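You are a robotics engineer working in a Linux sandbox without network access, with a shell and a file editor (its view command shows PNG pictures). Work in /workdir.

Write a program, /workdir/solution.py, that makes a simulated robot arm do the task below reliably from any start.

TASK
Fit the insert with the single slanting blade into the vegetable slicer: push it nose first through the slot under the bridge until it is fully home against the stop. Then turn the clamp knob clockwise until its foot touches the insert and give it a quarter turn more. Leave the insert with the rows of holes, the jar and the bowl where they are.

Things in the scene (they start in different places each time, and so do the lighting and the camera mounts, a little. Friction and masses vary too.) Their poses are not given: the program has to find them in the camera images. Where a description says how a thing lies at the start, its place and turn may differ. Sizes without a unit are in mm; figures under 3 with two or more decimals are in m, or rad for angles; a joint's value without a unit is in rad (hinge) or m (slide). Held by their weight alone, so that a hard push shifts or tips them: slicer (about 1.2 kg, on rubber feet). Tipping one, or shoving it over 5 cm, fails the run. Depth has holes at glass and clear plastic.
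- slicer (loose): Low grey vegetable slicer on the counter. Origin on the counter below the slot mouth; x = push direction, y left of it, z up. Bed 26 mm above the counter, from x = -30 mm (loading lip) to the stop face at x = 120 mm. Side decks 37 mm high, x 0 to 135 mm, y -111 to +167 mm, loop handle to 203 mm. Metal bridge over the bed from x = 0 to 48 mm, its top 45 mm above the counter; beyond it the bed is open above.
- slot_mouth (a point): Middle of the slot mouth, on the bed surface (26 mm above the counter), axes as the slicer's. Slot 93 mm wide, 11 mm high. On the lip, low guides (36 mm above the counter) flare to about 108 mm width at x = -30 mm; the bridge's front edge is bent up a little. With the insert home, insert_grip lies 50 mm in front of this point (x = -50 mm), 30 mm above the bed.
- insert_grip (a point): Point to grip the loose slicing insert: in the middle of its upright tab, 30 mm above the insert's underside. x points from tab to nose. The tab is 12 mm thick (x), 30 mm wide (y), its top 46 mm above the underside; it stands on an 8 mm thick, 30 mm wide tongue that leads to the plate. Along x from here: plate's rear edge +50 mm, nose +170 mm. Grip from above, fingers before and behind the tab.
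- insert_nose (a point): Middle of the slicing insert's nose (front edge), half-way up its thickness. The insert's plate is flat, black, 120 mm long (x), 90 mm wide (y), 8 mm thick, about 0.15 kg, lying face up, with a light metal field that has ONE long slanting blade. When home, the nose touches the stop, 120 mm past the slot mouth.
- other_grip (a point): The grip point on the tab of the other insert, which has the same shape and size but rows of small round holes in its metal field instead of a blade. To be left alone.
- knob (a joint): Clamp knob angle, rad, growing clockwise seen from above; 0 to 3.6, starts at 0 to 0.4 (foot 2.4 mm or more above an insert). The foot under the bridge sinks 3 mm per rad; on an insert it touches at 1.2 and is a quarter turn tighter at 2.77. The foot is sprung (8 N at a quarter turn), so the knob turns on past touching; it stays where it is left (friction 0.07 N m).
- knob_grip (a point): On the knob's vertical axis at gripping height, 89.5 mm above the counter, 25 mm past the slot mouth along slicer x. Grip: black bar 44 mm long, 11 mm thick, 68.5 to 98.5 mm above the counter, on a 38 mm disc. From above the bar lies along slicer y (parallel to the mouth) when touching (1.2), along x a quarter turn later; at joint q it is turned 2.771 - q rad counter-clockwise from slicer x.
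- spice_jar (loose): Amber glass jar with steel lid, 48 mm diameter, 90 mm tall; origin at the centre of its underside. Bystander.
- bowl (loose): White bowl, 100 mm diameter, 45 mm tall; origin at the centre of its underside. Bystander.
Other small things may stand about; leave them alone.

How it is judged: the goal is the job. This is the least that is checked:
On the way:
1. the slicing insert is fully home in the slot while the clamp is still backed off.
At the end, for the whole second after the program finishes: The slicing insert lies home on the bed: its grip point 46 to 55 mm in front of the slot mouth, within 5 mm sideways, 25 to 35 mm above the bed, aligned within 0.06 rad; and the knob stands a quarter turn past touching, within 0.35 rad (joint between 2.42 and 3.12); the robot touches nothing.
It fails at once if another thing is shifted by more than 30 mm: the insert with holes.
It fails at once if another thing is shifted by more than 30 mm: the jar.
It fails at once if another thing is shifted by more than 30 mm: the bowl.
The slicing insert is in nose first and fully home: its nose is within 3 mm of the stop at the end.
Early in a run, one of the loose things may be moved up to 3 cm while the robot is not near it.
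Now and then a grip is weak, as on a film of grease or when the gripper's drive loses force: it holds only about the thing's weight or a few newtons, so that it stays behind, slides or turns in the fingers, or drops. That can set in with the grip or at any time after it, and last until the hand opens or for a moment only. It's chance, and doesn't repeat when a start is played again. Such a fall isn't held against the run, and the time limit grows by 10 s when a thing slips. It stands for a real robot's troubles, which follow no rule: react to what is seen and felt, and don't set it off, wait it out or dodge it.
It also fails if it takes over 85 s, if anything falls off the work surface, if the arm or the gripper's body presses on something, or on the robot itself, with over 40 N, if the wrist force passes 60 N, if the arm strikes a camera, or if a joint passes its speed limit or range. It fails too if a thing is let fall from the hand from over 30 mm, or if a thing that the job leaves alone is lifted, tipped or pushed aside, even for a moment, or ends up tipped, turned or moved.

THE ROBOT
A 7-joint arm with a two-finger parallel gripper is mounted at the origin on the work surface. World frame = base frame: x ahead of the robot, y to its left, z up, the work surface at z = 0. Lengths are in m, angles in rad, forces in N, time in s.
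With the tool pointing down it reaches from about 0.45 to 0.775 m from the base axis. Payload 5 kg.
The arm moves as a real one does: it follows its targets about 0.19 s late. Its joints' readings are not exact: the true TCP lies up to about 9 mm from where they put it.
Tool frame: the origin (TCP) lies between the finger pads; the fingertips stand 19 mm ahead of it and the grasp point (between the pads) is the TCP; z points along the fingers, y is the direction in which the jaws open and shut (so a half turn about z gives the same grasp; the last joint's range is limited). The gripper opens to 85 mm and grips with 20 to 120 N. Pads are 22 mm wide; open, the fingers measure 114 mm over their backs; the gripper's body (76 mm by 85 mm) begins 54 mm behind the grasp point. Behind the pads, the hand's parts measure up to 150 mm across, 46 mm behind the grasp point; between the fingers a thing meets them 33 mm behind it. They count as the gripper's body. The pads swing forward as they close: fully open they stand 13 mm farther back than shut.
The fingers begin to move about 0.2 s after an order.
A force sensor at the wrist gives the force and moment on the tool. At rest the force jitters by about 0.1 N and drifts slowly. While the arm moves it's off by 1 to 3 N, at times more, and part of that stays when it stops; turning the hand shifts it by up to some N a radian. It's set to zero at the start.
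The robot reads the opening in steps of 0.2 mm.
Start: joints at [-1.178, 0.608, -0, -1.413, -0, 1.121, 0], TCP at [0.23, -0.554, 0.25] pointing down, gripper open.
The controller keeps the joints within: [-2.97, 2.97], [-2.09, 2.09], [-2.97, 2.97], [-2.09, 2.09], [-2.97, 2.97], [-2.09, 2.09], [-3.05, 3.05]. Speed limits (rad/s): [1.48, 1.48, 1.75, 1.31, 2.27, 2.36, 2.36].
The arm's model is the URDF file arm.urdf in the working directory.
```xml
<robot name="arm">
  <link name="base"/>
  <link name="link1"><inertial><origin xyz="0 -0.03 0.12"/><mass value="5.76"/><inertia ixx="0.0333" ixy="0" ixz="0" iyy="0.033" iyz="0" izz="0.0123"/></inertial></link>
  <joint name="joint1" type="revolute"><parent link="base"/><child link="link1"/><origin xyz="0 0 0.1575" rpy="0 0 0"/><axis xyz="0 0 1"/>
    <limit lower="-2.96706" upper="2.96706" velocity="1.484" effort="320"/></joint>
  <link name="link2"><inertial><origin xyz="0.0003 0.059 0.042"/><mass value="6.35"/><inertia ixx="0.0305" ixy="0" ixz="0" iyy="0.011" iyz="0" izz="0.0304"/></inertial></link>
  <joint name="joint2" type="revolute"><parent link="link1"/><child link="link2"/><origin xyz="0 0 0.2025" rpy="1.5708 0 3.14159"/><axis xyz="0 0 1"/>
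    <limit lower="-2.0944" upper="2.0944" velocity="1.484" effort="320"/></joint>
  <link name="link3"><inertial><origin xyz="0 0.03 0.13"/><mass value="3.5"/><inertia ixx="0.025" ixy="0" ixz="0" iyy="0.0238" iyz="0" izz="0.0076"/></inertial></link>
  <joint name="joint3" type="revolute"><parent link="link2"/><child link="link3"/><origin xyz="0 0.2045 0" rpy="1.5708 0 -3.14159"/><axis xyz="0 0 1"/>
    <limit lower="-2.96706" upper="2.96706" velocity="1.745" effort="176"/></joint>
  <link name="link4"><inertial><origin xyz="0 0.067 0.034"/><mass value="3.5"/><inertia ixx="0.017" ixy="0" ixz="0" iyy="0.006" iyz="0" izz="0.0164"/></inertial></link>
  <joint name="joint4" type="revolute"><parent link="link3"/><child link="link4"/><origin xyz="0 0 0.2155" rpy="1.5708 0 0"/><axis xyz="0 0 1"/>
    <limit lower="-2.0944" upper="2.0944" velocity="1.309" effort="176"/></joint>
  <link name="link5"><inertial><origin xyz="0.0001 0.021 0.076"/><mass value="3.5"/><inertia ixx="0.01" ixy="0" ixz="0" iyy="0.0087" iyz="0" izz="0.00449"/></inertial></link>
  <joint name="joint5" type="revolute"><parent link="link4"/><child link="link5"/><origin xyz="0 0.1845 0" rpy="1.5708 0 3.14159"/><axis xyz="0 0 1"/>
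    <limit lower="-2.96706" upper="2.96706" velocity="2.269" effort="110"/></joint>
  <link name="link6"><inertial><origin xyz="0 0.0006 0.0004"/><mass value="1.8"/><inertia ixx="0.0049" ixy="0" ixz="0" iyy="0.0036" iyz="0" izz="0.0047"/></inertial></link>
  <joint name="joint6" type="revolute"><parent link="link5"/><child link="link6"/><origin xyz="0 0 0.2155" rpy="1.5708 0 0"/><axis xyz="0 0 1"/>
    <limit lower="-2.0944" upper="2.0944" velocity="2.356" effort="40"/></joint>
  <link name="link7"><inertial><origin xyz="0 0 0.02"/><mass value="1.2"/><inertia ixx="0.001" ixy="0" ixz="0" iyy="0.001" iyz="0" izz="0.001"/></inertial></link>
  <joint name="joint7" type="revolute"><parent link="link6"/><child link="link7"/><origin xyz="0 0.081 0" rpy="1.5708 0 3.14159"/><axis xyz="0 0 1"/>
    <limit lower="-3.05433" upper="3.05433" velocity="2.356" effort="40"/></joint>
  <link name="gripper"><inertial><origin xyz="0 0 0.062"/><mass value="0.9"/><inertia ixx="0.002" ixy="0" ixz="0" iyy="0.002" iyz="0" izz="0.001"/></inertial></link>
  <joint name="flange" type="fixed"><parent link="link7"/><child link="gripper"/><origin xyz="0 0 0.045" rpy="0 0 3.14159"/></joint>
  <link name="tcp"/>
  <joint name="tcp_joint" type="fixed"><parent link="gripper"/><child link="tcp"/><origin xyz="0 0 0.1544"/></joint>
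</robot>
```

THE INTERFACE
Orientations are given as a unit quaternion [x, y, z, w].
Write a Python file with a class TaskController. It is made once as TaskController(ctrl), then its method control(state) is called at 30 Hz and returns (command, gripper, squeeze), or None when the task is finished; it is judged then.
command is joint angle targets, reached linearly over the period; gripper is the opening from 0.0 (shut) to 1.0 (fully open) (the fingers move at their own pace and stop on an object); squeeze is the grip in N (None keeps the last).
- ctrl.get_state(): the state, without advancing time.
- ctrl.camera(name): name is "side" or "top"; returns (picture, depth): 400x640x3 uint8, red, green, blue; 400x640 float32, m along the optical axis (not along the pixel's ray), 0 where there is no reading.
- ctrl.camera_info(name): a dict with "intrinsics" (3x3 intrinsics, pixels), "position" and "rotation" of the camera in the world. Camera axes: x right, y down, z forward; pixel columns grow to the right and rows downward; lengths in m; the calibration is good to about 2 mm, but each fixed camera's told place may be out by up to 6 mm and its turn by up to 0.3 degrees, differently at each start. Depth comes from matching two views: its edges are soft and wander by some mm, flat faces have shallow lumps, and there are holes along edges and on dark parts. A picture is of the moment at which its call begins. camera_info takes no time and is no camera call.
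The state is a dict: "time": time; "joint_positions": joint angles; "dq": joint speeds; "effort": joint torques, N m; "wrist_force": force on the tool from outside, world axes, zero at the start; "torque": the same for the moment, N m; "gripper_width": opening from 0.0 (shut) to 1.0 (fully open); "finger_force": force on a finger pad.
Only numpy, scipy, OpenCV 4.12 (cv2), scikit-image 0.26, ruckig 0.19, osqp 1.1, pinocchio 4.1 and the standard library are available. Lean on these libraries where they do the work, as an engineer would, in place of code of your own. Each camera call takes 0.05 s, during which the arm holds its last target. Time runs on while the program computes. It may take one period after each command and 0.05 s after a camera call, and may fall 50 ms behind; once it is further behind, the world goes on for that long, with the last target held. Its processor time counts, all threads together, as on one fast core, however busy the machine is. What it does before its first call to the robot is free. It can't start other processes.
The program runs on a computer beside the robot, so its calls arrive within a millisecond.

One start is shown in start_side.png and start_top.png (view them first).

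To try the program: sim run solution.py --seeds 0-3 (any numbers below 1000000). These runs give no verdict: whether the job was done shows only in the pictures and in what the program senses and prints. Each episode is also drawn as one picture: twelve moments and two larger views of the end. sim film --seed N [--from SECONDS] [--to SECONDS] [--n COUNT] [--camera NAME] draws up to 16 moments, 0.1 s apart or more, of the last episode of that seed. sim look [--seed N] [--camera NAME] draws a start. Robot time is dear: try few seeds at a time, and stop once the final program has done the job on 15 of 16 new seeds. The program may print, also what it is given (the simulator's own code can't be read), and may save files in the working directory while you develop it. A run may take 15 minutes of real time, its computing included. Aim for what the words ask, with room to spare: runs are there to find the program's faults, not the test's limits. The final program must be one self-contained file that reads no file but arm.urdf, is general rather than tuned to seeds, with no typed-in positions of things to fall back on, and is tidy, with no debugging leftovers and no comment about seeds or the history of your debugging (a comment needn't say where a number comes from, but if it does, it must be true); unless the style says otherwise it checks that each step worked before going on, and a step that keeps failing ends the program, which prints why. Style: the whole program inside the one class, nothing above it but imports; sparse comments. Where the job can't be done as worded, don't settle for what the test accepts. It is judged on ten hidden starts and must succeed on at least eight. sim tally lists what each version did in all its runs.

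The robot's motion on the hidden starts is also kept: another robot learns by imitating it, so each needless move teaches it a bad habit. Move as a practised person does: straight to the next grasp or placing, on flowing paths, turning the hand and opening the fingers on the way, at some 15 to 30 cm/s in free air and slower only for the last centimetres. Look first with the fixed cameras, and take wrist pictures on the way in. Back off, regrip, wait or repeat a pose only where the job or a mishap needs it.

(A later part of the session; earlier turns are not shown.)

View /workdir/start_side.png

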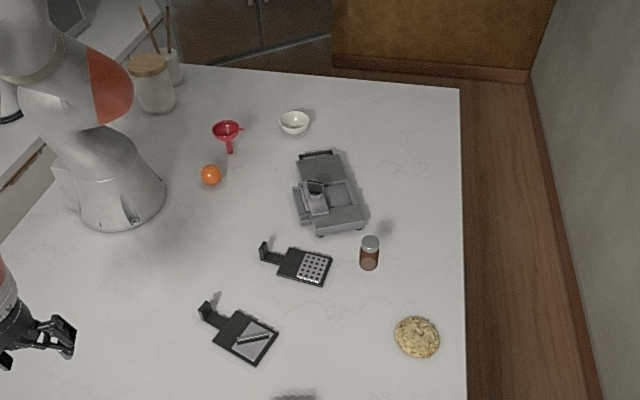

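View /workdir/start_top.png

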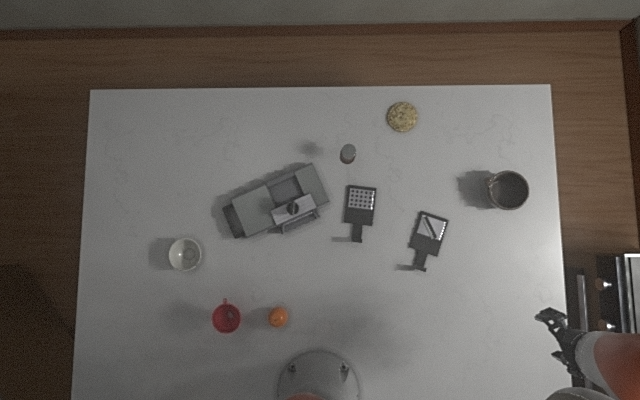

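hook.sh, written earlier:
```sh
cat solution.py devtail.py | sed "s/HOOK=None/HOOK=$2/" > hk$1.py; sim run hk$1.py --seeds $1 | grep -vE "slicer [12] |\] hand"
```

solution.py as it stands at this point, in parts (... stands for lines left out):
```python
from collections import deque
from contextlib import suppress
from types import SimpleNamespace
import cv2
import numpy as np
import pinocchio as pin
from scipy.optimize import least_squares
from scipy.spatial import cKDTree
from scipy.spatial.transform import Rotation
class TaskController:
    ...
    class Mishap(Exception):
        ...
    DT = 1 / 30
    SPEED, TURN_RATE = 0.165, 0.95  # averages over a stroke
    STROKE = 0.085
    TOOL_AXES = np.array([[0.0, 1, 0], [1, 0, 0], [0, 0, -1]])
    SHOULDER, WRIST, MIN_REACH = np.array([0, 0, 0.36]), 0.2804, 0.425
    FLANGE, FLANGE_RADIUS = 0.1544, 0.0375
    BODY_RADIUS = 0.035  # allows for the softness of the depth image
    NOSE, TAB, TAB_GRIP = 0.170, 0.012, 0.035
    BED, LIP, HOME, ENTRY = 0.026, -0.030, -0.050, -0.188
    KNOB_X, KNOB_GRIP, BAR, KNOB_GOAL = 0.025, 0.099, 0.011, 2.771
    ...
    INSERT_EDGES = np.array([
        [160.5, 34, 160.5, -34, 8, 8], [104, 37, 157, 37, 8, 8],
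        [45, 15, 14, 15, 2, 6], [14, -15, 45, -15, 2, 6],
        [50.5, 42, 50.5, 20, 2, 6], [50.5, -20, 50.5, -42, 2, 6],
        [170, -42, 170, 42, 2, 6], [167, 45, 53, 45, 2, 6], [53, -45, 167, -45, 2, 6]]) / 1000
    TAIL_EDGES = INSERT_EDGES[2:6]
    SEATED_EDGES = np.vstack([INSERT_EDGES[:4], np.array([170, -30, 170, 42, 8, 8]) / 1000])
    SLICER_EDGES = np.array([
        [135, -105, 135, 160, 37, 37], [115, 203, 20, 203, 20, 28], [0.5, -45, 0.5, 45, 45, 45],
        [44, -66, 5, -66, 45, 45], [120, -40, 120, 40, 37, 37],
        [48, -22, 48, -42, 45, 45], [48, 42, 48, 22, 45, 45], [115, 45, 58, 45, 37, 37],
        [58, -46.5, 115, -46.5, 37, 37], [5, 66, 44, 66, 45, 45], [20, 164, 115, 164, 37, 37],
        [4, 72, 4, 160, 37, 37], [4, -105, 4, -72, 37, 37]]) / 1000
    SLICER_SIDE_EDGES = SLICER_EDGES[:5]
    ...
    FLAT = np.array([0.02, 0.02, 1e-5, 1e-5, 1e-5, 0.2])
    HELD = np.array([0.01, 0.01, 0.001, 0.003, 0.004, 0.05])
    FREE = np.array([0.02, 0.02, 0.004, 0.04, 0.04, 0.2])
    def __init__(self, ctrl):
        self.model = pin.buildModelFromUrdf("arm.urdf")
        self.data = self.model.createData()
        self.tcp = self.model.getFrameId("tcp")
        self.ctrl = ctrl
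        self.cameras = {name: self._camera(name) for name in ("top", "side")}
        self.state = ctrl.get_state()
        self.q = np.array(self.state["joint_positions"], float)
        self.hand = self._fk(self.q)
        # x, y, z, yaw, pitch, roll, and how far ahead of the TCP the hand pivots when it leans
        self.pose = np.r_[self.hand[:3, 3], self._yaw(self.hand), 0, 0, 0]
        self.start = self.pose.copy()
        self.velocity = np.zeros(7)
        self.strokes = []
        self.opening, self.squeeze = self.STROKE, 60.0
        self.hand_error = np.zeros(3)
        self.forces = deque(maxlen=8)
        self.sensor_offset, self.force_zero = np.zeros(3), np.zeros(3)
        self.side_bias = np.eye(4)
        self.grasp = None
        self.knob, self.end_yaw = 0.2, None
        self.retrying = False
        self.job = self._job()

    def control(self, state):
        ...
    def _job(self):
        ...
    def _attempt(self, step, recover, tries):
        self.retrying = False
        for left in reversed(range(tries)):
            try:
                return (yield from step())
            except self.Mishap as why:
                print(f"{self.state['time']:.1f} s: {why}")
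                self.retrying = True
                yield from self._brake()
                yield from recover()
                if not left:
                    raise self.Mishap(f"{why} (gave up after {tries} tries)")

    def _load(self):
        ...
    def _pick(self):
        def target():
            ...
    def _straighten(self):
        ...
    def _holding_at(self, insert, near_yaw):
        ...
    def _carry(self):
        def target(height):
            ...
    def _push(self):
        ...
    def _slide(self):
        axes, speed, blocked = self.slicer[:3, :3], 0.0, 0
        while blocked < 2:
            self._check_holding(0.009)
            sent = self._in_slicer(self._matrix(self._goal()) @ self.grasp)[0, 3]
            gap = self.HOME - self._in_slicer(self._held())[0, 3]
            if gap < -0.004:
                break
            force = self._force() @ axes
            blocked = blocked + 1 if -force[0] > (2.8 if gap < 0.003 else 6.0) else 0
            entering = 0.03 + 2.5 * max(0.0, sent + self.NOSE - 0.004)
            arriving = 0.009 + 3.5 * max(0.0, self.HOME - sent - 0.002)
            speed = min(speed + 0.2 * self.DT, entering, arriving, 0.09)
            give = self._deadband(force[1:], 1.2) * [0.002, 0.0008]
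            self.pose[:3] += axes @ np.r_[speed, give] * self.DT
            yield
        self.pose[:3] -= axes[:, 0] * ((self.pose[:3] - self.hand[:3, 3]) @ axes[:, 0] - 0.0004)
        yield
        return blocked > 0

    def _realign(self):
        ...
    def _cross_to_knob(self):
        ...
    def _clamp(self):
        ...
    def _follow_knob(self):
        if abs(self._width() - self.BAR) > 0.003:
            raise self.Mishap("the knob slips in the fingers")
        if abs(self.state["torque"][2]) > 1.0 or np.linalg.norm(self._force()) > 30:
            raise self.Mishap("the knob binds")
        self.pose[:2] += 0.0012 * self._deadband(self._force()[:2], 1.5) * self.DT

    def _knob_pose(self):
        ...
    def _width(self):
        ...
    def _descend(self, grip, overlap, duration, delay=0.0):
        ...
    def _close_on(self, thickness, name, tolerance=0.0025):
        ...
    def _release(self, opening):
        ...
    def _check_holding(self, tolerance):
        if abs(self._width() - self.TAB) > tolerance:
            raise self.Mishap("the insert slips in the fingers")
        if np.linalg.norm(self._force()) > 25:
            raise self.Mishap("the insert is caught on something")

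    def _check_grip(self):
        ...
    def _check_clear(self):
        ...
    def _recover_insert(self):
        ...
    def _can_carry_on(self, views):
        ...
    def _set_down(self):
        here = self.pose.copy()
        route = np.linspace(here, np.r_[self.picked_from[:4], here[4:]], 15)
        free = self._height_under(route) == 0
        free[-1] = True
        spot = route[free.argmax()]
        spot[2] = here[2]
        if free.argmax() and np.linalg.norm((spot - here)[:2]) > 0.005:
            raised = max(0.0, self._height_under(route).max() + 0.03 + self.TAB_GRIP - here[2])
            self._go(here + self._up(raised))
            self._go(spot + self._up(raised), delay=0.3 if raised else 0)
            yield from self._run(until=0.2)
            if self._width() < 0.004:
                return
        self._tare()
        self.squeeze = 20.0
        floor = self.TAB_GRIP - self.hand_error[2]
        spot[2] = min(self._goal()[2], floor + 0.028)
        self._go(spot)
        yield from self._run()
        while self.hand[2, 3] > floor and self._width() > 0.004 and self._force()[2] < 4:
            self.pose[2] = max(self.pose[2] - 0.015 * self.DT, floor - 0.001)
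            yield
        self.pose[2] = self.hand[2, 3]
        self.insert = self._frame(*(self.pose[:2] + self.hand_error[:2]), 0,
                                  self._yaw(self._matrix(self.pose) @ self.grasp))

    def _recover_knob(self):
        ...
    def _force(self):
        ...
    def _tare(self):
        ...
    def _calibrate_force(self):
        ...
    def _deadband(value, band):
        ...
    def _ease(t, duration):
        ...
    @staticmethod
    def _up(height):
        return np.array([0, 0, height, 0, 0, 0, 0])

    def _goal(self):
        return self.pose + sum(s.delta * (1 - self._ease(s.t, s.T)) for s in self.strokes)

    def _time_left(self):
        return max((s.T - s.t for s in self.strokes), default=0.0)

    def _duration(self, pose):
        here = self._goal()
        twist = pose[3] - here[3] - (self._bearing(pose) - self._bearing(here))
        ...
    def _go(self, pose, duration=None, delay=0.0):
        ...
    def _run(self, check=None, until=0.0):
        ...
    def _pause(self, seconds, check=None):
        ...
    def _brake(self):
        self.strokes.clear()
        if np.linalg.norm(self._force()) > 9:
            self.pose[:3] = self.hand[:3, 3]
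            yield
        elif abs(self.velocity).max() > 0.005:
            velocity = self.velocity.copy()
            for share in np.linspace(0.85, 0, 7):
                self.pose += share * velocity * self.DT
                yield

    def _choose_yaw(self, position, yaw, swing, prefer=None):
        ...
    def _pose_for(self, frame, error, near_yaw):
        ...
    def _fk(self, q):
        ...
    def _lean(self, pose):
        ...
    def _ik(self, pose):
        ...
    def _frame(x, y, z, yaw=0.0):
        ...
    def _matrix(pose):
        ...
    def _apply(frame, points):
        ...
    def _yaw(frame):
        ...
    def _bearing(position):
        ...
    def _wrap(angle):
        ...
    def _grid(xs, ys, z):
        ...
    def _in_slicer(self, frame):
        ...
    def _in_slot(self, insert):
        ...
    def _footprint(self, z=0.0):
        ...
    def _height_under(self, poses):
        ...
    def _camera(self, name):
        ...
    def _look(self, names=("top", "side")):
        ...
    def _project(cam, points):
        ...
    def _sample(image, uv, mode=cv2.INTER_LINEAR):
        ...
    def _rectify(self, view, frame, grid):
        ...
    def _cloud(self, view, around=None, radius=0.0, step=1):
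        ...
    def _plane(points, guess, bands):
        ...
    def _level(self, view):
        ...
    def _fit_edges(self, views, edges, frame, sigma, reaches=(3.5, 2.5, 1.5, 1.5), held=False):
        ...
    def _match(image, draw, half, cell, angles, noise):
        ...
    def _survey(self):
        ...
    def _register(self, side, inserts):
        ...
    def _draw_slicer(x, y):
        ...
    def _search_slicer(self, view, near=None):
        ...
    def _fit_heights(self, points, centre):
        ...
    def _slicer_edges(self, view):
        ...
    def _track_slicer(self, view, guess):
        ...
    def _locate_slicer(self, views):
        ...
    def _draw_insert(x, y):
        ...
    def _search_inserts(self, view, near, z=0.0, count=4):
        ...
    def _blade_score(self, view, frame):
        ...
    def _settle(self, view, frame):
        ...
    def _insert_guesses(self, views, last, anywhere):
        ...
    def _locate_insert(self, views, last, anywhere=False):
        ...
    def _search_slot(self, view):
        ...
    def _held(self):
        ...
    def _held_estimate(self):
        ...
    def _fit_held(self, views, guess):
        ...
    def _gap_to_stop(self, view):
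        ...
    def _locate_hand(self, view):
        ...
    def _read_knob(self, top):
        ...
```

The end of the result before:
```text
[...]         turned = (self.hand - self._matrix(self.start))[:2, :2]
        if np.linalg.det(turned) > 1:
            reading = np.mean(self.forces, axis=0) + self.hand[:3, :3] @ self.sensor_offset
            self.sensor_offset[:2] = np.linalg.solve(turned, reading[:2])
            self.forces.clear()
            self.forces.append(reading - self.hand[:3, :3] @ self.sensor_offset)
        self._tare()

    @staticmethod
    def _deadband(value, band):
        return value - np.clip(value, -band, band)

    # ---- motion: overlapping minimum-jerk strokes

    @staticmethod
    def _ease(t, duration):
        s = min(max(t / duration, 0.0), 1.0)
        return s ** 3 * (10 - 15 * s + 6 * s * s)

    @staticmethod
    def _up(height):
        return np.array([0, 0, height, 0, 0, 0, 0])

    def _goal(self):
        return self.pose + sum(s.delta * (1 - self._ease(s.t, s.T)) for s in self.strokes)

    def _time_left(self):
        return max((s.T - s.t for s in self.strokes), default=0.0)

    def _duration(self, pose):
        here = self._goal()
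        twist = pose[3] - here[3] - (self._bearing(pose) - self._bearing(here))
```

```bash
cd /workdir; python - <<'E'
s=open('solution.py').read()
def rep(a,b):
    global s
    assert s.count(a)==1,(s.count(a),a); s=s.replace(a,b)
s=s.replace("STROKE","FULL_OPENING")
rep("self.pose[:3] -= axes[:, 0] * ((self.pose[:3] - self.hand[:3, 3]) @ axes[:, 0] - 0.0004)","self.pose[:3] -= axes[:, 0] * (self._lead() @ axes[:, 0] - 0.0004)")
rep("        self.pose[2] = self.hand[2, 3]\n","        self.pose[2] -= self._lead()[2]\n")
rep('''        if np.linalg.norm(self._force()) > 9:
            self.pose[:3] = self.hand[:3, 3]''','''        if np.linalg.norm(self._force()) > 9 and np.linalg.norm(self._lead()) < 0.025:
            self.pose[:3] -= self._lead()''')
rep("    def _time_left(self):",'''    def _lead(self):
        """How far the command is ahead of the arm."""
        return (self._fk(self.q) - self.hand)[:3, 3]

    def _time_left(self):''')
rep("self._force()) > 25:","self._force()) > 30:")
rep("        self.retrying = False\n        self.job","        self.retrying = False\n        self.slicer = self.insert = self.picked_from = self.clutter = self.slicer_points = None\n        self.job")
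open('solution.py','w').write(s)
E
bash hook.sh 7 "('carry',.3,.03,.5)"; bash hook.sh 23 "('slide',-.158,.025,.5)"; sed -n '480,$p' solution.py
```

```text
seed 7: ran (29.12 s, 0.06 s of it while the program computed)
  peaks (forces smoothed over 0.04 s; joint_speed as a share of its limit): {'wrist_N': 13.88, 'joint_speed': 0.87}
  printed:
      [0.16] knob 0.12
      [2.33] insert [ 483.7 -269.8   -0.   406.6    0.    -0. ] moved [-0.  -0.6 -0.   3.4  0.  -0. ]
      [4.64] held [ -8.9   2.  -37.2   0.   -0.   -0. ] -> [-11.5   1.5 -38.   -6.7   2.2  -1.6]
      [5.47] HOOK ('carry', 0.3, 0.03, 0.5)
    5.7 s: the grip on the insert is weak
      [7.61] insert [469.6   6.6   3.2 233.1  -6.  -76.7] moved [-11.7 -54.3   3.2  68.5  -6.  -76.7]
      [8.21] insert [469.6   6.5   3.6 234.   -5.9 -86.9] moved [ -0.   -0.1   0.4   0.9  -0.  -10.2]
      [14.66] held [ -8.7  -2.7 -33.3   0.   -0.    0. ] -> [-12.3  -1.5 -33.9 -13.2   2.6  -1.5]
      [15.29] held [ -8.7  -2.7 -33.3   0.   -0.    0. ] -> [-11.5  -4.7 -33.7 -15.2   1.5  -1.9]
      [19.14] gap -0.4 [-49.6   3.6  26.   -3.9  -0.    0. ] kin [-49.5   1.6  28.7   0.1   0.6   0. ]
      [20.82] gap 0.1 [-50.1   2.4  26.    4.4  -0.    0. ] kin None
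    Done: the insert is home and the clamp is tight.
      [25.73] END
      [27.82] CHECK insert [-50.3   0.2  26.   -9.6  -0.   -0. ] q 0.87 knob(depth) 2.83 slicer moved [ 0.5 -1.6  0.   9.2 -0.   0. ]
      log d/r4115_-71.pkl
seed 7 drawn, picture: /workdir/pics/film_42_7.png
1 run
seed 23: ran (23.13 s, 0.05 s of it while the program computed)
  peaks (forces smoothed over 0.04 s; joint_speed as a share of its limit): {'wrist_N': 14.6, 'joint_speed': 0.78}
  printed:
      [0.15] knob 0.27
      [2.32] insert [ 511.8 -278.5    0.   136.5   -0.    -0. ] moved [ 0.1  0.2  0.  -1.  -0.  -0. ]
      [4.60] held [ -5.7  -4.6 -35.2  -0.    0.    0. ] -> [ -9.4  -4.7 -36.  -14.8   1.9  -1.7]
      [6.13] held [ -5.7  -4.6 -35.2  -0.    0.    0. ] -> [ -5.7  -8.8 -35.3 -18.2   1.4  -2.8]
      [8.10] HOOK ('slide', -0.158, 0.025, 0.5)
    8.4 s: the insert slips in the fingers
      [9.63] insert [504.8 113.   22.3   0.1 -38.5   0.3] moved [  46.3  388.9   22.3 -136.4  -38.5    0.3]
      [13.42] gap 2.9 [-52.9   0.7  26.    4.8   0.    0. ] kin [-51.6   0.6  27.7   0.6  -0.2   0.4]
      [14.97] gap 1.2 [-51.2   0.9  26.    7.    0.    0. ] kin None
    Done: the insert is home and the clamp is tight.
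      [19.73] END
      [21.83] CHECK insert [-49.6  -0.2  26.   -6.   -0.   -0. ] q 0.66 knob(depth) 2.73 slicer moved [-1.9 -1.5  0.  -3.3 -0.   0. ]
      log d/r4374_58.pkl
seed 23 drawn, picture: /workdir/pics/film_43_23.png
1 run
    def _time_left(self):
        return max((s.T - s.t for s in self.strokes), default=0.0)

    def _duration(self, pose):
        here = self._goal()
        twist = pose[3] - here[3] - (self._bearing(pose) - self._bearing(here))
        travel = np.linalg.norm((pose - here)[:3])
        return max(travel / self.SPEED, 2.8 * travel ** 0.5, abs(twist) / self.TURN_RATE, 0.3)

    def _go(self, pose, duration=None, delay=0.0):
        duration = duration or self._duration(pose)
        self.strokes.append(SimpleNamespace(delta=pose - self._goal(), t=-delay, T=duration))

    def _run(self, check=None, until=0.0):
        while self._time_left() > max(until, 0.0):
            if check:
                check()
            yield

    def _pause(self, seconds, check=None):
        for _ in range(round(seconds / self.DT)):
            if check:
                check()
            yield

    def _brake(self):
        self.strokes.clear()
        if np.linalg.norm(self._force()) > 9 and np.linalg.norm(self._lead()) < 0.025:
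            self.pose[:3] -= self._lead()
            yield
        elif abs(self.velocity).max() > 0.005:
            velocity = self.velocity.copy()
            for share in np.linspace(0.85, 0, 7):
                self.pose += share * velocity * self.DT
                yield

    def _choose_yaw(self, position, yaw, swing, prefer=None):
        """Of the half-turn twins of a grasp, one that lets the last joint swing on afterwards."""
        straight = self._bearing(position) - np.pi / 2
        first = self._wrap(straight - yaw) + np.pi * np.arange(-1, 2)
        last = first - swing
        excess = np.maximum(np.maximum(abs(first), abs(last)) - 2.98, 0)
        detour = abs(first - self.q[6]) + (0 if prefer is None else 1.5 * abs(last - prefer))
        return straight - np.clip(first[np.argmin(detour + 30 * excess)], -2.98, 2.98)

    def _pose_for(self, frame, error, near_yaw):
        if np.cos(self._yaw(frame) - near_yaw) < 0:
            frame = frame @ self._frame(0, 0, 0, np.pi)
        yaw, pitch, roll = Rotation.from_matrix(frame[:3, :3]).as_euler("ZYX")
        return np.r_[frame[:3, 3] - error, near_yaw + self._wrap(yaw - near_yaw), pitch, roll, 0]

    def _fk(self, q):
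        pin.framesForwardKinematics(self.model, self.data, np.asarray(q, float))
        frame = self.data.oMf[self.tcp].homogeneous.copy()
        frame[:3, :3] = frame[:3, :3] @ self.TOOL_AXES.T
        return frame

    def _lean(self, pose):
        """Close to the base the elbow runs out of travel, so the wrist must lean outwards."""
        wrist = self._apply(self._matrix(pose), [0, 0, self.WRIST])
        return max(0.0, self.MIN_REACH - np.linalg.norm(wrist - self.SHOULDER)) / self.WRIST

    def _ik(self, pose):
        R, p = self._matrix(pose)[:3, :3], pose[:3]
        axis = np.array([-p[1], p[0], 0]) / np.hypot(p[0], p[1])
        lean, arm = Rotation.from_rotvec(axis * self._lean(pose)).as_matrix(), pose[6] * R[:, 0]
        R, p = lean @ R, p + arm - lean @ arm
        goal, q, used = pin.SE3(R @ self.TOOL_AXES, p.copy()), self.q.copy(), [0, 1, 3, 4, 5, 6]
        for _ in range(3):
            J = pin.computeFrameJacobian(self.model, self.data, q, self.tcp)[:, used]
            pin.framesForwardKinematics(self.model, self.data, q)
            error = pin.log6(self.data.oMf[self.tcp].actInv(goal)).vector
            q[used] += np.linalg.solve(J.T @ J + 1e-5 * np.eye(6), J.T @ error)
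        limit = self.model.upperPositionLimit - 0.02
        step = np.clip(q, -limit, limit) - self.q
        return self.q + step / max(1.0, abs(step / (0.88 * self.model.velocityLimit * self.DT)).max())

    # ---- geometry

    @staticmethod
    def _frame(x, y, z, yaw=0.0):
        c, s = np.cos(yaw), np.sin(yaw)
        return np.array([[c, -s, 0, x], [s, c, 0, y], [0, 0, 1, z], [0, 0, 0, 1]])

    @staticmethod
    def _matrix(pose):
        frame = np.eye(4)
        frame[:3, :3], frame[:3, 3] = Rotation.from_euler("ZYX", pose[3:6]).as_matrix(), pose[:3]
        return frame

    @staticmethod
    def _apply(frame, points):
        return np.asarray(points) @ frame[:3, :3].T + frame[:3, 3]

    @staticmethod
    def _yaw(frame):
        return np.arctan2(frame[1, 0], frame[0, 0])

    @staticmethod
    def _bearing(position):
        return np.arctan2(position[1], position[0])

    @staticmethod
    def _wrap(angle):
        return (angle + np.pi) % (2 * np.pi) - np.pi

    @staticmethod
    def _grid(xs, ys, z):
        X, Y = np.meshgrid(xs, ys, indexing="ij")
        return np.dstack([X, Y, np.full(X.shape, z)])

    def _in_slicer(self, frame):
        return np.linalg.inv(self.slicer) @ frame

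    def _in_slot(self, insert):
        nose = self._apply(self._in_slicer(insert), [self.NOSE, 0, 0])
        return -0.003 < nose[0] < 0.13 and abs(nose[1]) < 0.012 and abs(nose[2] - self.BED) < 0.008

    def _footprint(self, z=0.0):
        plate = self._grid(np.linspace(0.05, 0.17, 13), np.linspace(-0.045, 0.045, 10), z)
        tongue = self._grid(np.linspace(-0.02, 0.04, 7), np.linspace(-0.015, 0.015, 4), z)
        return np.vstack([plate.reshape(-1, 3), tongue.reshape(-1, 3)])

    def _height_under(self, poses):
        """Tallest thing below the held insert at each pose, allowing for things being nudged."""
        heights = np.zeros(len(poses))
        for points, margin in ((self.clutter, 0.035), (self._apply(self.slicer, self.slicer_points), 0.01)):
            tree = cKDTree(self._footprint()[:, :2])
            for i, pose in enumerate(poses):
                insert = self._matrix(pose) @ self.grasp
                flat = self._frame(*insert[:2, 3], 0, self._yaw(insert))
                local = self._apply(np.linalg.inv(flat), points)
                local = local[(abs(local[:, :2] - [0.075, 0]) < [0.135, 0.085]).all(1)]
                near = tree.query(local[:, :2])[0] < margin
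                heights[i] = local[near, 2].max(initial=heights[i])
        return heights

    # ---- cameras

    def _camera(self, name):
        info = self.ctrl.camera_info(name)
        K = np.asarray(info["intrinsics"], float)
        v, u = np.mgrid[:400, :640]
        rays = np.dstack([(u - K[0, 2]) / K[0, 0], (v - K[1, 2]) / K[1, 1], np.ones(u.shape)])
        return SimpleNamespace(name=name, K=K, rays=rays, p=np.array(info["position"], float),
                               R=Rotation.from_quat(info["rotation"]).as_matrix())

    def _look(self, names=("top", "side")):
        views = []
        for name in names:
            hand = self._fk(self.ctrl.get_state()["joint_positions"])
            picture, depth = self.ctrl.camera(name)
            grey = cv2.cvtColor(picture, cv2.COLOR_RGB2GRAY).astype(np.float32)
            views.append(SimpleNamespace(cam=self.cameras[name], grey=grey, depth=depth, hand=hand))
        return views

    @staticmethod
    def _project(cam, points):
        local = (points - cam.p) @ cam.R
        return local[..., :2] / local[..., 2:] * np.diag(cam.K)[:2] + cam.K[:2, 2], local[..., 2]

    @staticmethod
    def _sample(image, uv, mode=cv2.INTER_LINEAR):
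        where = np.asarray(uv, np.float32).reshape(-1, uv.shape[-2], 2)
        return cv2.remap(image, where, None, mode).reshape(uv.shape[:-1])

    def _rectify(self, view, frame, grid):
        return self._sample(view.grey, self._project(view.cam, self._apply(frame, grid))[0])

    def _cloud(self, view, around=None, radius=0.0, step=1):
        window = np.s_[::step, ::step]
        if around is not None:
            uv, z = self._project(view.cam, np.asarray(around))
            (u0, v0), (u1, v1) = (np.maximum(uv + k * radius * view.cam.K[0, 0] / z, 0).astype(int)
                                  for k in (-1, 1))
            window = np.s_[v0:v1:step, u0:u1:step]
        depth = view.depth[window]
        return (view.cam.rays[window][depth > 0] * depth[depth > 0, None]) @ view.cam.R.T + view.cam.p

    @staticmethod
    def _plane(points, guess, bands):
        A = np.c_[points[:, :2], np.ones(len(points))]
        for band in bands:
            on = abs(points[:, 2] - A @ guess) < band
            if on.sum() > 10:
                guess = np.linalg.lstsq(A[on], points[on, 2], rcond=None)[0]
        return guess

    def _level(self, view):
        cam = view.cam
        plane = self._plane(self._cloud(view, step=3), np.zeros(3), (0.02, 0.008, 0.006))
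        cam.R = Rotation.from_rotvec([-plane[1], plane[0], 0]).as_matrix() @ cam.R
        cam.p[2] -= plane @ [*cam.p[:2], 1]

    def _fit_edges(self, views, edges, frame, sigma, reaches=(3.5, 2.5, 1.5, 1.5), held=False):
        """Moves a frame until its edges lie on the pictures'; also gives the share that matched."""
        counts = np.maximum(2, np.hypot(*(edges[:, 2:4] - edges[:, :2]).T) / 0.004).astype(int)
        rows = np.repeat(edges, counts, axis=0)
        t = np.concatenate([np.linspace(0, 1, n) for n in counts])[:, None]
        xy = rows[:, :2] * (1 - t) + rows[:, 2:4] * t
        along = np.c_[rows[:, 2:4] - rows[:, :2], 0 * t]
        along /= np.linalg.norm(along, axis=1, keepdims=True)
        outward = np.c_[along[:, 1], -along[:, 0]]
        prior, total = np.diag(sigma ** -2.0), np.zeros(6)
        for reach in reaches:
            H, g, matched, visible = prior.copy(), -prior @ total, 0, 0
            steps = np.arange(-reach - 0.5, reach + 0.51, 0.25)
            for view in views:
                cam, placed = view.cam, view.hand @ frame if held else frame
                eye = (cam.p - placed[:3, 3]) @ placed[:3, :3]
                facing = ((eye[:2] - xy) * outward).sum(1) > 0
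                local = np.c_[xy, np.where(facing, rows[:, 4], rows[:, 5])]
                points = self._apply(placed, local)
                uv, z = self._project(cam, points)
                tangent = self._project(cam, self._apply(placed, local + 0.001 * along))[0] - uv
                tangent /= np.linalg.norm(tangent, axis=1, keepdims=True)
                normal = np.c_[-tangent[:, 1], tangent[:, 0]]
                line = uv[:, None] + normal[:, None] * steps[:, None]
                profile = sum(self._sample(view.grey, line + k * tangent[:, None]) for k in (-1, 0, 1)) / 3
                slope, offsets = profile[:, 4:] - profile[:, :-4], steps[2:-2]
                peak = slope.max(1)
                crest = np.maximum(slope - 0.6 * peak[:, None], 0) + 1e-9
                crest *= abs(offsets - offsets[slope.argmax(1), None]) < 1.1
                error = crest @ offsets / crest.sum(1)
                depth = self._sample(view.depth, line[:, [0, len(steps) // 2, -1]], cv2.INTER_NEAREST)
                unhidden = (depth > 0).any(1) & ~((depth > 0) & (depth < z[:, None] - 0.035)).any(1)
                found = unhidden & (peak > 6)
                towards = -(normal * ((points - cam.p) @ cam.R)[:, :2]).sum(1) / z
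                shift = np.c_[normal, towards] * (cam.K[0, 0] / z)[:, None] @ cam.R.T @ placed[:3, :3]
                J = np.c_[shift, np.cross(local, shift)]
                weight = 4 * found * np.minimum(peak / 20, 1) / (1 + (error / (0.3 * reach)) ** 2)
                H += J.T @ (weight[:, None] * J)
                g += J.T @ (weight * error)
                matched += (found & (abs(error) < 0.8)).sum()
                visible += unhidden.sum()
            step = np.linalg.solve(H, g)
            total += step
            frame = frame @ pin.exp6(step).homogeneous
        return frame, matched / max(visible, 0.4 * len(xy))

    @staticmethod
    def _match(image, draw, half, cell, angles, noise):
        """Best score over the angles, and that angle, for a drawn template at each place."""
        axis = np.arange(-half, half + cell / 2, cell)
        X, Y = np.meshgrid(axis, axis, indexing="ij")
        scores = []
        for a in angles:
            template = draw(np.cos(a) * X + np.sin(a) * Y, np.cos(a) * Y - np.sin(a) * X)
            template = cv2.GaussianBlur(template.astype(np.float32), (0, 0), 0.7)
            scores.append(cv2.matchTemplate(image, template, cv2.TM_CCOEFF) / template.std())
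        box = np.full(X.shape, 1 / X.size, np.float32)
        mean, square = (cv2.matchTemplate(i, box, cv2.TM_CCORR) for i in (image, image ** 2))
        spread = np.sqrt(square - mean ** 2 + noise ** 2)
        return np.max(scores, axis=0) / spread, angles[np.argmax(scores, axis=0)]

    # ---- finding things

    def _survey(self):
        top, side = views = self._look()
< truncated lines 298-304 >
...es, default=0) < 0.3:
            raise self.Mishap("no insert with a slanting blade is in sight")
        self.insert = inserts[int(np.argmax(blades))]
        self._register(side, inserts)
        self._locate_slicer(views)
        self._read_knob(top)

        top.depth = cv2.medianBlur(top.depth, 3)
        points = self._cloud(top, step=2)
        points = points[(points[:, 2] > 0.018) & (points[:, 2] < 0.2)]
        local = self._apply(np.linalg.inv(self.slicer), points)
        on_slicer = (abs(local[:, :2] - [0.052, 0.046]) < [0.09, 0.165]).all(1)
        on_tab = np.linalg.norm(points[:, :2] - self.insert[:2, 3], axis=1) < 0.028
        plates = [self._apply(f, self._footprint(0.008)) for f in inserts if f is not self.insert]
        self.slicer_points = local[on_slicer]
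        self.clutter = np.vstack([points[~on_slicer & ~on_tab], *plates])

    def _register(self, side, inserts):
        """Shifts and turns the side camera so that it agrees with the top one."""
        things = [(f, self.INSERT_EDGES, [0.11, 0, 0]) for f in inserts]
        things.append((self.slicer, self.SLICER_SIDE_EDGES, [0.06, 0, 0]))
        for reaches in ((6, 5, 4, 3, 2, 1.5), (2, 1.5, 1.5)):
            pairs = []
            for frame, edges, centre in things:
                seen, quality = self._fit_edges([side], edges, frame, self.FLAT, reaches)
                if quality > 0.65:
                    pairs.append([complex(*self._apply(f, centre)[:2]) for f in (seen, frame)])
            if not pairs:
                raise self.Mishap("the side camera does not see what the top one sees")
            seen, known = np.array(pairs).T
            turn = np.angle(np.vdot(seen - seen.mean(), known - known.mean()) + 0.005)
            shift = known.mean() - seen.mean() * np.exp(1j * turn)
            fix = self._frame(shift.real, shift.imag, 0, turn)
            side.cam.R, side.cam.p = fix[:3, :3] @ side.cam.R, self._apply(fix, side.cam.p)

    @staticmethod
    def _draw_slicer(x, y):
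        x, y = x + 0.055, y + 0.04
        height = 0.037 * ((abs(x - 0.0675) < 0.0675) & (abs(y - 0.028) < 0.139))
        height[(abs(x - 0.045) < 0.075) & (abs(y) < 0.05)] = 0.026
        height[(abs(x + 0.015) < 0.015) & (abs(abs(y) - 0.055) < 0.005)] = 0.036
        height[(abs(x - 0.024) < 0.024) & (abs(y) < 0.066)] = 0.045
        height[np.hypot(x - 0.025, y) < 0.019] = 0.07
        return height

    def _search_slicer(self, view, near=None):
        cell, half, to_centre = 0.006, 0.18, self._frame(0.055, 0.04, 0)
        if near is None:
            low, shape, angles = np.array([0.15, -0.6]), (150, 225), np.arange(72) * np.pi / 36
            points = self._cloud(view)
        else:
            centre = (near @ to_centre)[:3, 3]
            low, shape = centre[:2] - 0.228, (77, 77)
            angles = self._yaw(near) + np.arange(-4, 5) * np.pi / 45
            points = self._cloud(view, centre, 0.25)
        cells = np.rint((points[:, :2] - low) / cell).astype(int)
        keep = ((cells >= 0) & (cells < shape)).all(1) & (abs(points[:, 2] - 0.045) < 0.065)
        points, index = points[keep], np.ravel_multi_index(cells[keep].T, shape)
        sums, counts = (np.bincount(index, w, np.prod(shape)) for w in (points[:, 2].clip(0, 0.07), None))
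        heights = ((sums + 0.001) / (counts + 0.1)).reshape(shape).astype(np.float32)
        score, angle = self._match(heights, self._draw_slicer, half, cell, angles, 0.004)
        best = np.unravel_index(score.argmax(), score.shape)
        centre = self._fit_heights(points, self._frame(*(low + np.array(best) * cell + half), 0, angle[best]))
        frame, quality = self._fit_edges([view], self._slicer_edges(view), centre @ np.linalg.inv(to_centre),
                                         self.FLAT, (1.5, 1.5, 1.5))
        if quality < 0.5:
            raise self.Mishap("the slicer is not in sight")
        return frame

    def _fit_heights(self, points, centre):
        cell = 0.002
        axis = np.arange(-0.2, 0.2, cell)
        drawn = self._draw_slicer(*np.meshgrid(axis, axis, indexing="ij")).astype(np.float32)
        drawn = cv2.GaussianBlur(drawn, (0, 0), 1.5)
        maps = drawn, *np.gradient(drawn, cell)
        local = self._apply(np.linalg.inv(centre), points)
        points = points[(abs(local) < [0.11, 0.18, 0.08]).all(1)][:30000]
        for _ in range(7):
            local = self._apply(np.linalg.inv(centre), points)
            height, dx, dy = (self._sample(m, (local[:, 1::-1] + 0.2) / cell) for m in maps)
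            error = height - local[:, 2]
            J = np.c_[dx, dy, dy * local[:, 0] - dx * local[:, 1]]
            weighted = J.T / (1 + (error / 0.008) ** 2)
            step = np.linalg.solve(weighted @ J + 1e-6 * np.eye(3), weighted @ error)
            centre = centre @ self._frame(step[0], step[1], 0, step[2])
        return centre

    def _slicer_edges(self, view):
        return self.SLICER_EDGES if view.cam.name == "top" else self.SLICER_SIDE_EDGES

    def _track_slicer(self, view, guess):
        frame, quality = self._fit_edges([view], self._slicer_edges(view), guess, self.FLAT, (2, 1.5, 1.5))
        return frame if quality > 0.72 else self._search_slicer(view, guess)

    def _locate_slicer(self, views):
        """Highlights bias the side view, so it only follows changes since the last look from above."""
        side = views[-1]
        if len(views) > 1:
            with suppress(self.Mishap):
                self.slicer = self._track_slicer(views[0], self.slicer)
                seen = self._fit_edges([side], self.SLICER_SIDE_EDGES, self.slicer, self.FLAT, (2, 1.5, 1.5))[0]
                self.side_bias = self._in_slicer(seen)
                return
        self.slicer = self._track_slicer(side, self.slicer @ self.side_bias) @ np.linalg.inv(self.side_bias)

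    @staticmethod
    def _draw_insert(x, y):
        plate = (abs(x - 0.025) < 0.06) & (abs(y) < 0.045)
        tongue = (abs(x + 0.063) < 0.028) & (abs(y) < 0.015)
        field = (abs(x - 0.046) < 0.031) & (abs(y) < 0.038)
        return 1.0 - (plate | tongue) + 0.7 * field

    def _search_inserts(self, view, near, z=0.0, count=4):
        """Places that look like an insert lying flat at height z, best first."""
        cell, half, to_centre = 0.005, 0.11, self._frame(0.085, 0, 0)
        if near is None:
            xs, ys, angles = np.arange(0.2, 0.95, cell), np.arange(-0.65, 0.6, cell), np.arange(48)
            angles = angles * np.pi / 24
        else:
            span = np.arange(-half - 0.05, half + 0.05, cell)
            xs, ys = (span + c for c in (near @ to_centre)[:2, 3])
            angles = self._yaw(near) + np.arange(-4, 5) * np.pi / 30
        image = self._rectify(view, np.eye(4), self._grid(xs, ys, z + 0.008))
        counter = cv2.medianBlur(image.astype(np.uint8), 61).clip(20)
        image = np.where(image > 0, np.minimum(image / counter, 1), 1).astype(np.float32)
        score, angle = self._match(image, self._draw_insert, half, cell, angles, 0.1)
        found = []
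        for _ in range(count):
            i, j = np.unravel_index(score.argmax(), score.shape)
            frame = self._frame(xs[i] + half, ys[j] + half, z, angle[i, j]) @ np.linalg.inv(to_centre)
            found.append(self._fit_edges([view], self.INSERT_EDGES, frame, self.FLAT)[0])
            cv2.circle(score, (int(j), int(i)), 12, -1e6, -1)
        return found

    def _blade_score(self, view, frame):
        grid = self._grid(np.arange(0.105, 0.156, 0.002), np.arange(-0.031, 0.032, 0.002), 0.008)
        field = self._rectify(view, frame, grid)
        stripe = abs(grid[..., 0] - 0.1315 - grid[..., 1]) < 0.005
        return -np.corrcoef(field.ravel() + 1e-6 * stripe.ravel(), stripe.ravel())[0, 1]

    def _settle(self, view, frame):
        """Slides a flat guess along the lines of sight onto the surface that the depth shows."""
        cam = view.cam
        grid = self._grid(np.linspace(0.06, 0.16, 25), np.linspace(-0.035, 0.035, 18), 0.008)
        guess = self._apply(frame, grid.reshape(-1, 3))
        uv, z = self._project(cam, guess)
        depth = self._sample(view.depth, uv, cv2.INTER_NEAREST)
        points = (cam.p + (guess - cam.p) * (depth / z)[:, None])[abs(depth - z) < 0.12]
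        if len(points) < 100:
            return frame
        plane = self._plane(points, np.array([0, 0, np.median(points[:, 2])]), (0.025, 0.01, 0.006))
        normal = np.array([-plane[0], -plane[1], 1])
        rays = self._apply(frame, [[0.06, 0, 0.008], [0.16, 0, 0.008]]) - cam.p
        rear, front = cam.p + rays * ((plane[2] - normal @ cam.p) / (rays @ normal))[:, None]
        x, up = (v / np.linalg.norm(v) for v in (front - rear, normal))
        settled = np.eye(4)
        settled[:3, :3], settled[:3, 3] = np.c_[x, np.cross(up, x), up], (rear + front) / 2
        return settled @ self._frame(-0.11, 0, -0.008)

    def _insert_guesses(self, views, last, anywhere):
        yield last
        for view in views[::-1]:
            yield from self._search_inserts(view, last, z=last[2, 3], count=1)
        if anywhere:
            for view in views[::-1]:
                for frame in self._search_inserts(view, None):
                    yield frame
                    yield self._settle(view, frame)

    def _locate_insert(self, views, last, anywhere=False):
        if anywhere or self._in_slot(last):
            seated = self._search_slot(views[-1])
            if seated is not None:
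                return seated
        for guess in self._insert_guesses(views, last, anywhere):
            frame, quality = self._fit_edges(views, self.INSERT_EDGES, guess, self.FREE)
            if abs(frame[2, 3]) < 0.003 and frame[2, 2] > np.cos(0.05):
                flat = self._frame(*frame[:2, 3], 0, self._yaw(frame))
                frame, quality = self._fit_edges(views, self.INSERT_EDGES, flat, self.FLAT, (2, 1.5))
            if quality > 0.7 and frame[2, 2] > 0.85 and max(self._blade_score(v, frame) for v in views) > 0.3:
                return frame
        raise self.Mishap("the blade insert is not in sight")

    def _search_slot(self, view):
        """The insert's frame if it lies on the bed with its nose in the slot."""
        best, best_quality = None, 0.6
        for depth in np.arange(self.HOME, -self.NOSE, -0.008):
            # Let go less than half-way in, it tips over the lip until its nose meets the bridge.
            tip = 0.003 / (depth + self.NOSE - self.LIP) if depth < -0.122 else 0.0
            guess = self.slicer @ self._matrix([depth, 0, self.BED + tip * (depth - self.LIP), 0, -tip, 0])
            edges = self.SEATED_EDGES if depth > -0.07 else self.TAIL_EDGES
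            frame, quality = self._fit_edges([view], edges, guess, self.FLAT)
            if quality > best_quality and self._in_slot(frame):
                tab = self._apply(frame, [0, 0, 0.034])
                has_tab = (np.linalg.norm(self._cloud(view, tab, 0.03) - tab, axis=1) < 0.017).sum() > 8
                if has_tab or self._blade_score(view, frame) > 0.3:
                    best, best_quality = frame, quality
        return best

    def _held(self):
        return self.hand @ self.grasp

    def _held_estimate(self):
        """The insert's frame in the hand's, once the jaws have squared and centred the tab."""
        true_hand = self.hand.copy()
        true_hand[:3, 3] += self.hand_error
        before = np.linalg.inv(true_hand) @ self.insert
        held = self._frame(0, *before[1:3, 3], 0.0 if before[0, 0] > 0 else np.pi)
        return np.linalg.inv(self.hand) @ true_hand @ held

    def _fit_held(self, views, guess):
        for sigma in (self.HELD, self.FREE):
            grasp, quality = self._fit_edges(views, self.INSERT_EDGES, guess, sigma, held=True)
            if quality > 0.7:
                break
        change = np.linalg.inv(guess) @ grasp
        if quality < 0.6 or (abs(change[1:3, 3]) > [0.014, 0.008]).any() or change[2, 2] < np.cos(0.1):
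            raise self.Mishap("the insert has moved in the fingers")
        return grasp

    def _gap_to_stop(self, view):
        self._locate_slicer([view])
        expected = self.HOME
        if self.grasp is not None:
            expected = min(self._in_slicer(view.hand @ self.grasp)[0, 3], self.HOME)
        guess = self.slicer @ self._frame(expected, 0, self.BED)
        frame, quality = self._fit_edges([view], self.SEATED_EDGES, guess, self.FLAT, (2, 1.5, 1.5))
        if quality < 0.6 or expected < self.HOME - 0.02:
            frame = self._search_slot(view)
        if frame is None:
            return np.inf
        self.insert = frame
        if self.grasp is not None:
            along = self.slicer[:3, 0]
            slip = (frame - view.hand @ self.grasp)[:3, 3] @ along
            self.grasp[:3, 3] += slip * along @ view.hand[:3, :3]
        return self.HOME - self._in_slicer(frame)[0, 3]

    def _locate_hand(self, view):
        """Where the gripper's round body really is, relative to what the joints say."""
        hand, cam = view.hand, view.cam
        points = self._cloud(view, self._apply(hand, [0, 0, 0.13]), 0.06)
        local = self._apply(np.linalg.inv(hand), points) - self.hand_error @ hand[:3, :3]
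        eye = ((cam.p - hand[:3, 3]) @ hand[:3, :3])[:2]
        eye /= np.linalg.norm(eye)
        body = local[(abs(local[:, 2] - 0.13) < 0.015) & (abs(local[:, :2] @ [-eye[1], eye[0]]) < 0.028)
                     & (np.hypot(*local[:, :2].T) < 0.06), :2]
        if len(body) < 60:
            return
        centre = least_squares(lambda c: np.hypot(*(body - c).T) - self.BODY_RADIUS, np.zeros(2),
                               loss="cauchy", f_scale=0.003, max_nfev=15).x
        error = self.hand_error + hand[:3, :2] @ centre
        # The height comes from the line where the light flange meets the black body.
        around, rises = self._bearing(eye) + np.linspace(-0.6, 0.6, 15), np.arange(-0.014, 0.0141, 0.001)
        (A, Z), R = np.meshgrid(around, self.FLANGE + rises), self.FLANGE_RADIUS
        rim = self._apply(hand, np.dstack([R * np.cos(A), R * np.sin(A), Z])) + [*error[:2], 0]
        profile = self._sample(view.grey, self._project(cam, rim)[0]).mean(1)
        dark, light = profile.min(), np.median(profile[-5:])
        if light > 1.6 * dark:
            above = np.flatnonzero(profile < (dark + light) / 2)
            error[2] = rises[above[above < len(rises) - 3].max(initial=0)]
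        if np.linalg.norm(error) < 0.025:
            self.hand_error = error

    def _read_knob(self, top):
        axis = self.slicer @ self._frame(self.KNOB_X, 0, 0.0985)
        points = self._apply(np.linalg.inv(axis), self._cloud(top, axis[:3, 3], 0.04))
        bar = points[(abs(points[:, 2]) < 0.013) & (np.hypot(*points[:, :2].T) < 0.035), :2]
        if len(bar) > 15:
            heading = self._bearing(np.linalg.eigh(np.cov(bar.T))[1][:, 1])
            self.knob = np.clip(self._wrap(2 * (self.KNOB_GOAL - heading)) / 2, 0, 0.4)
```

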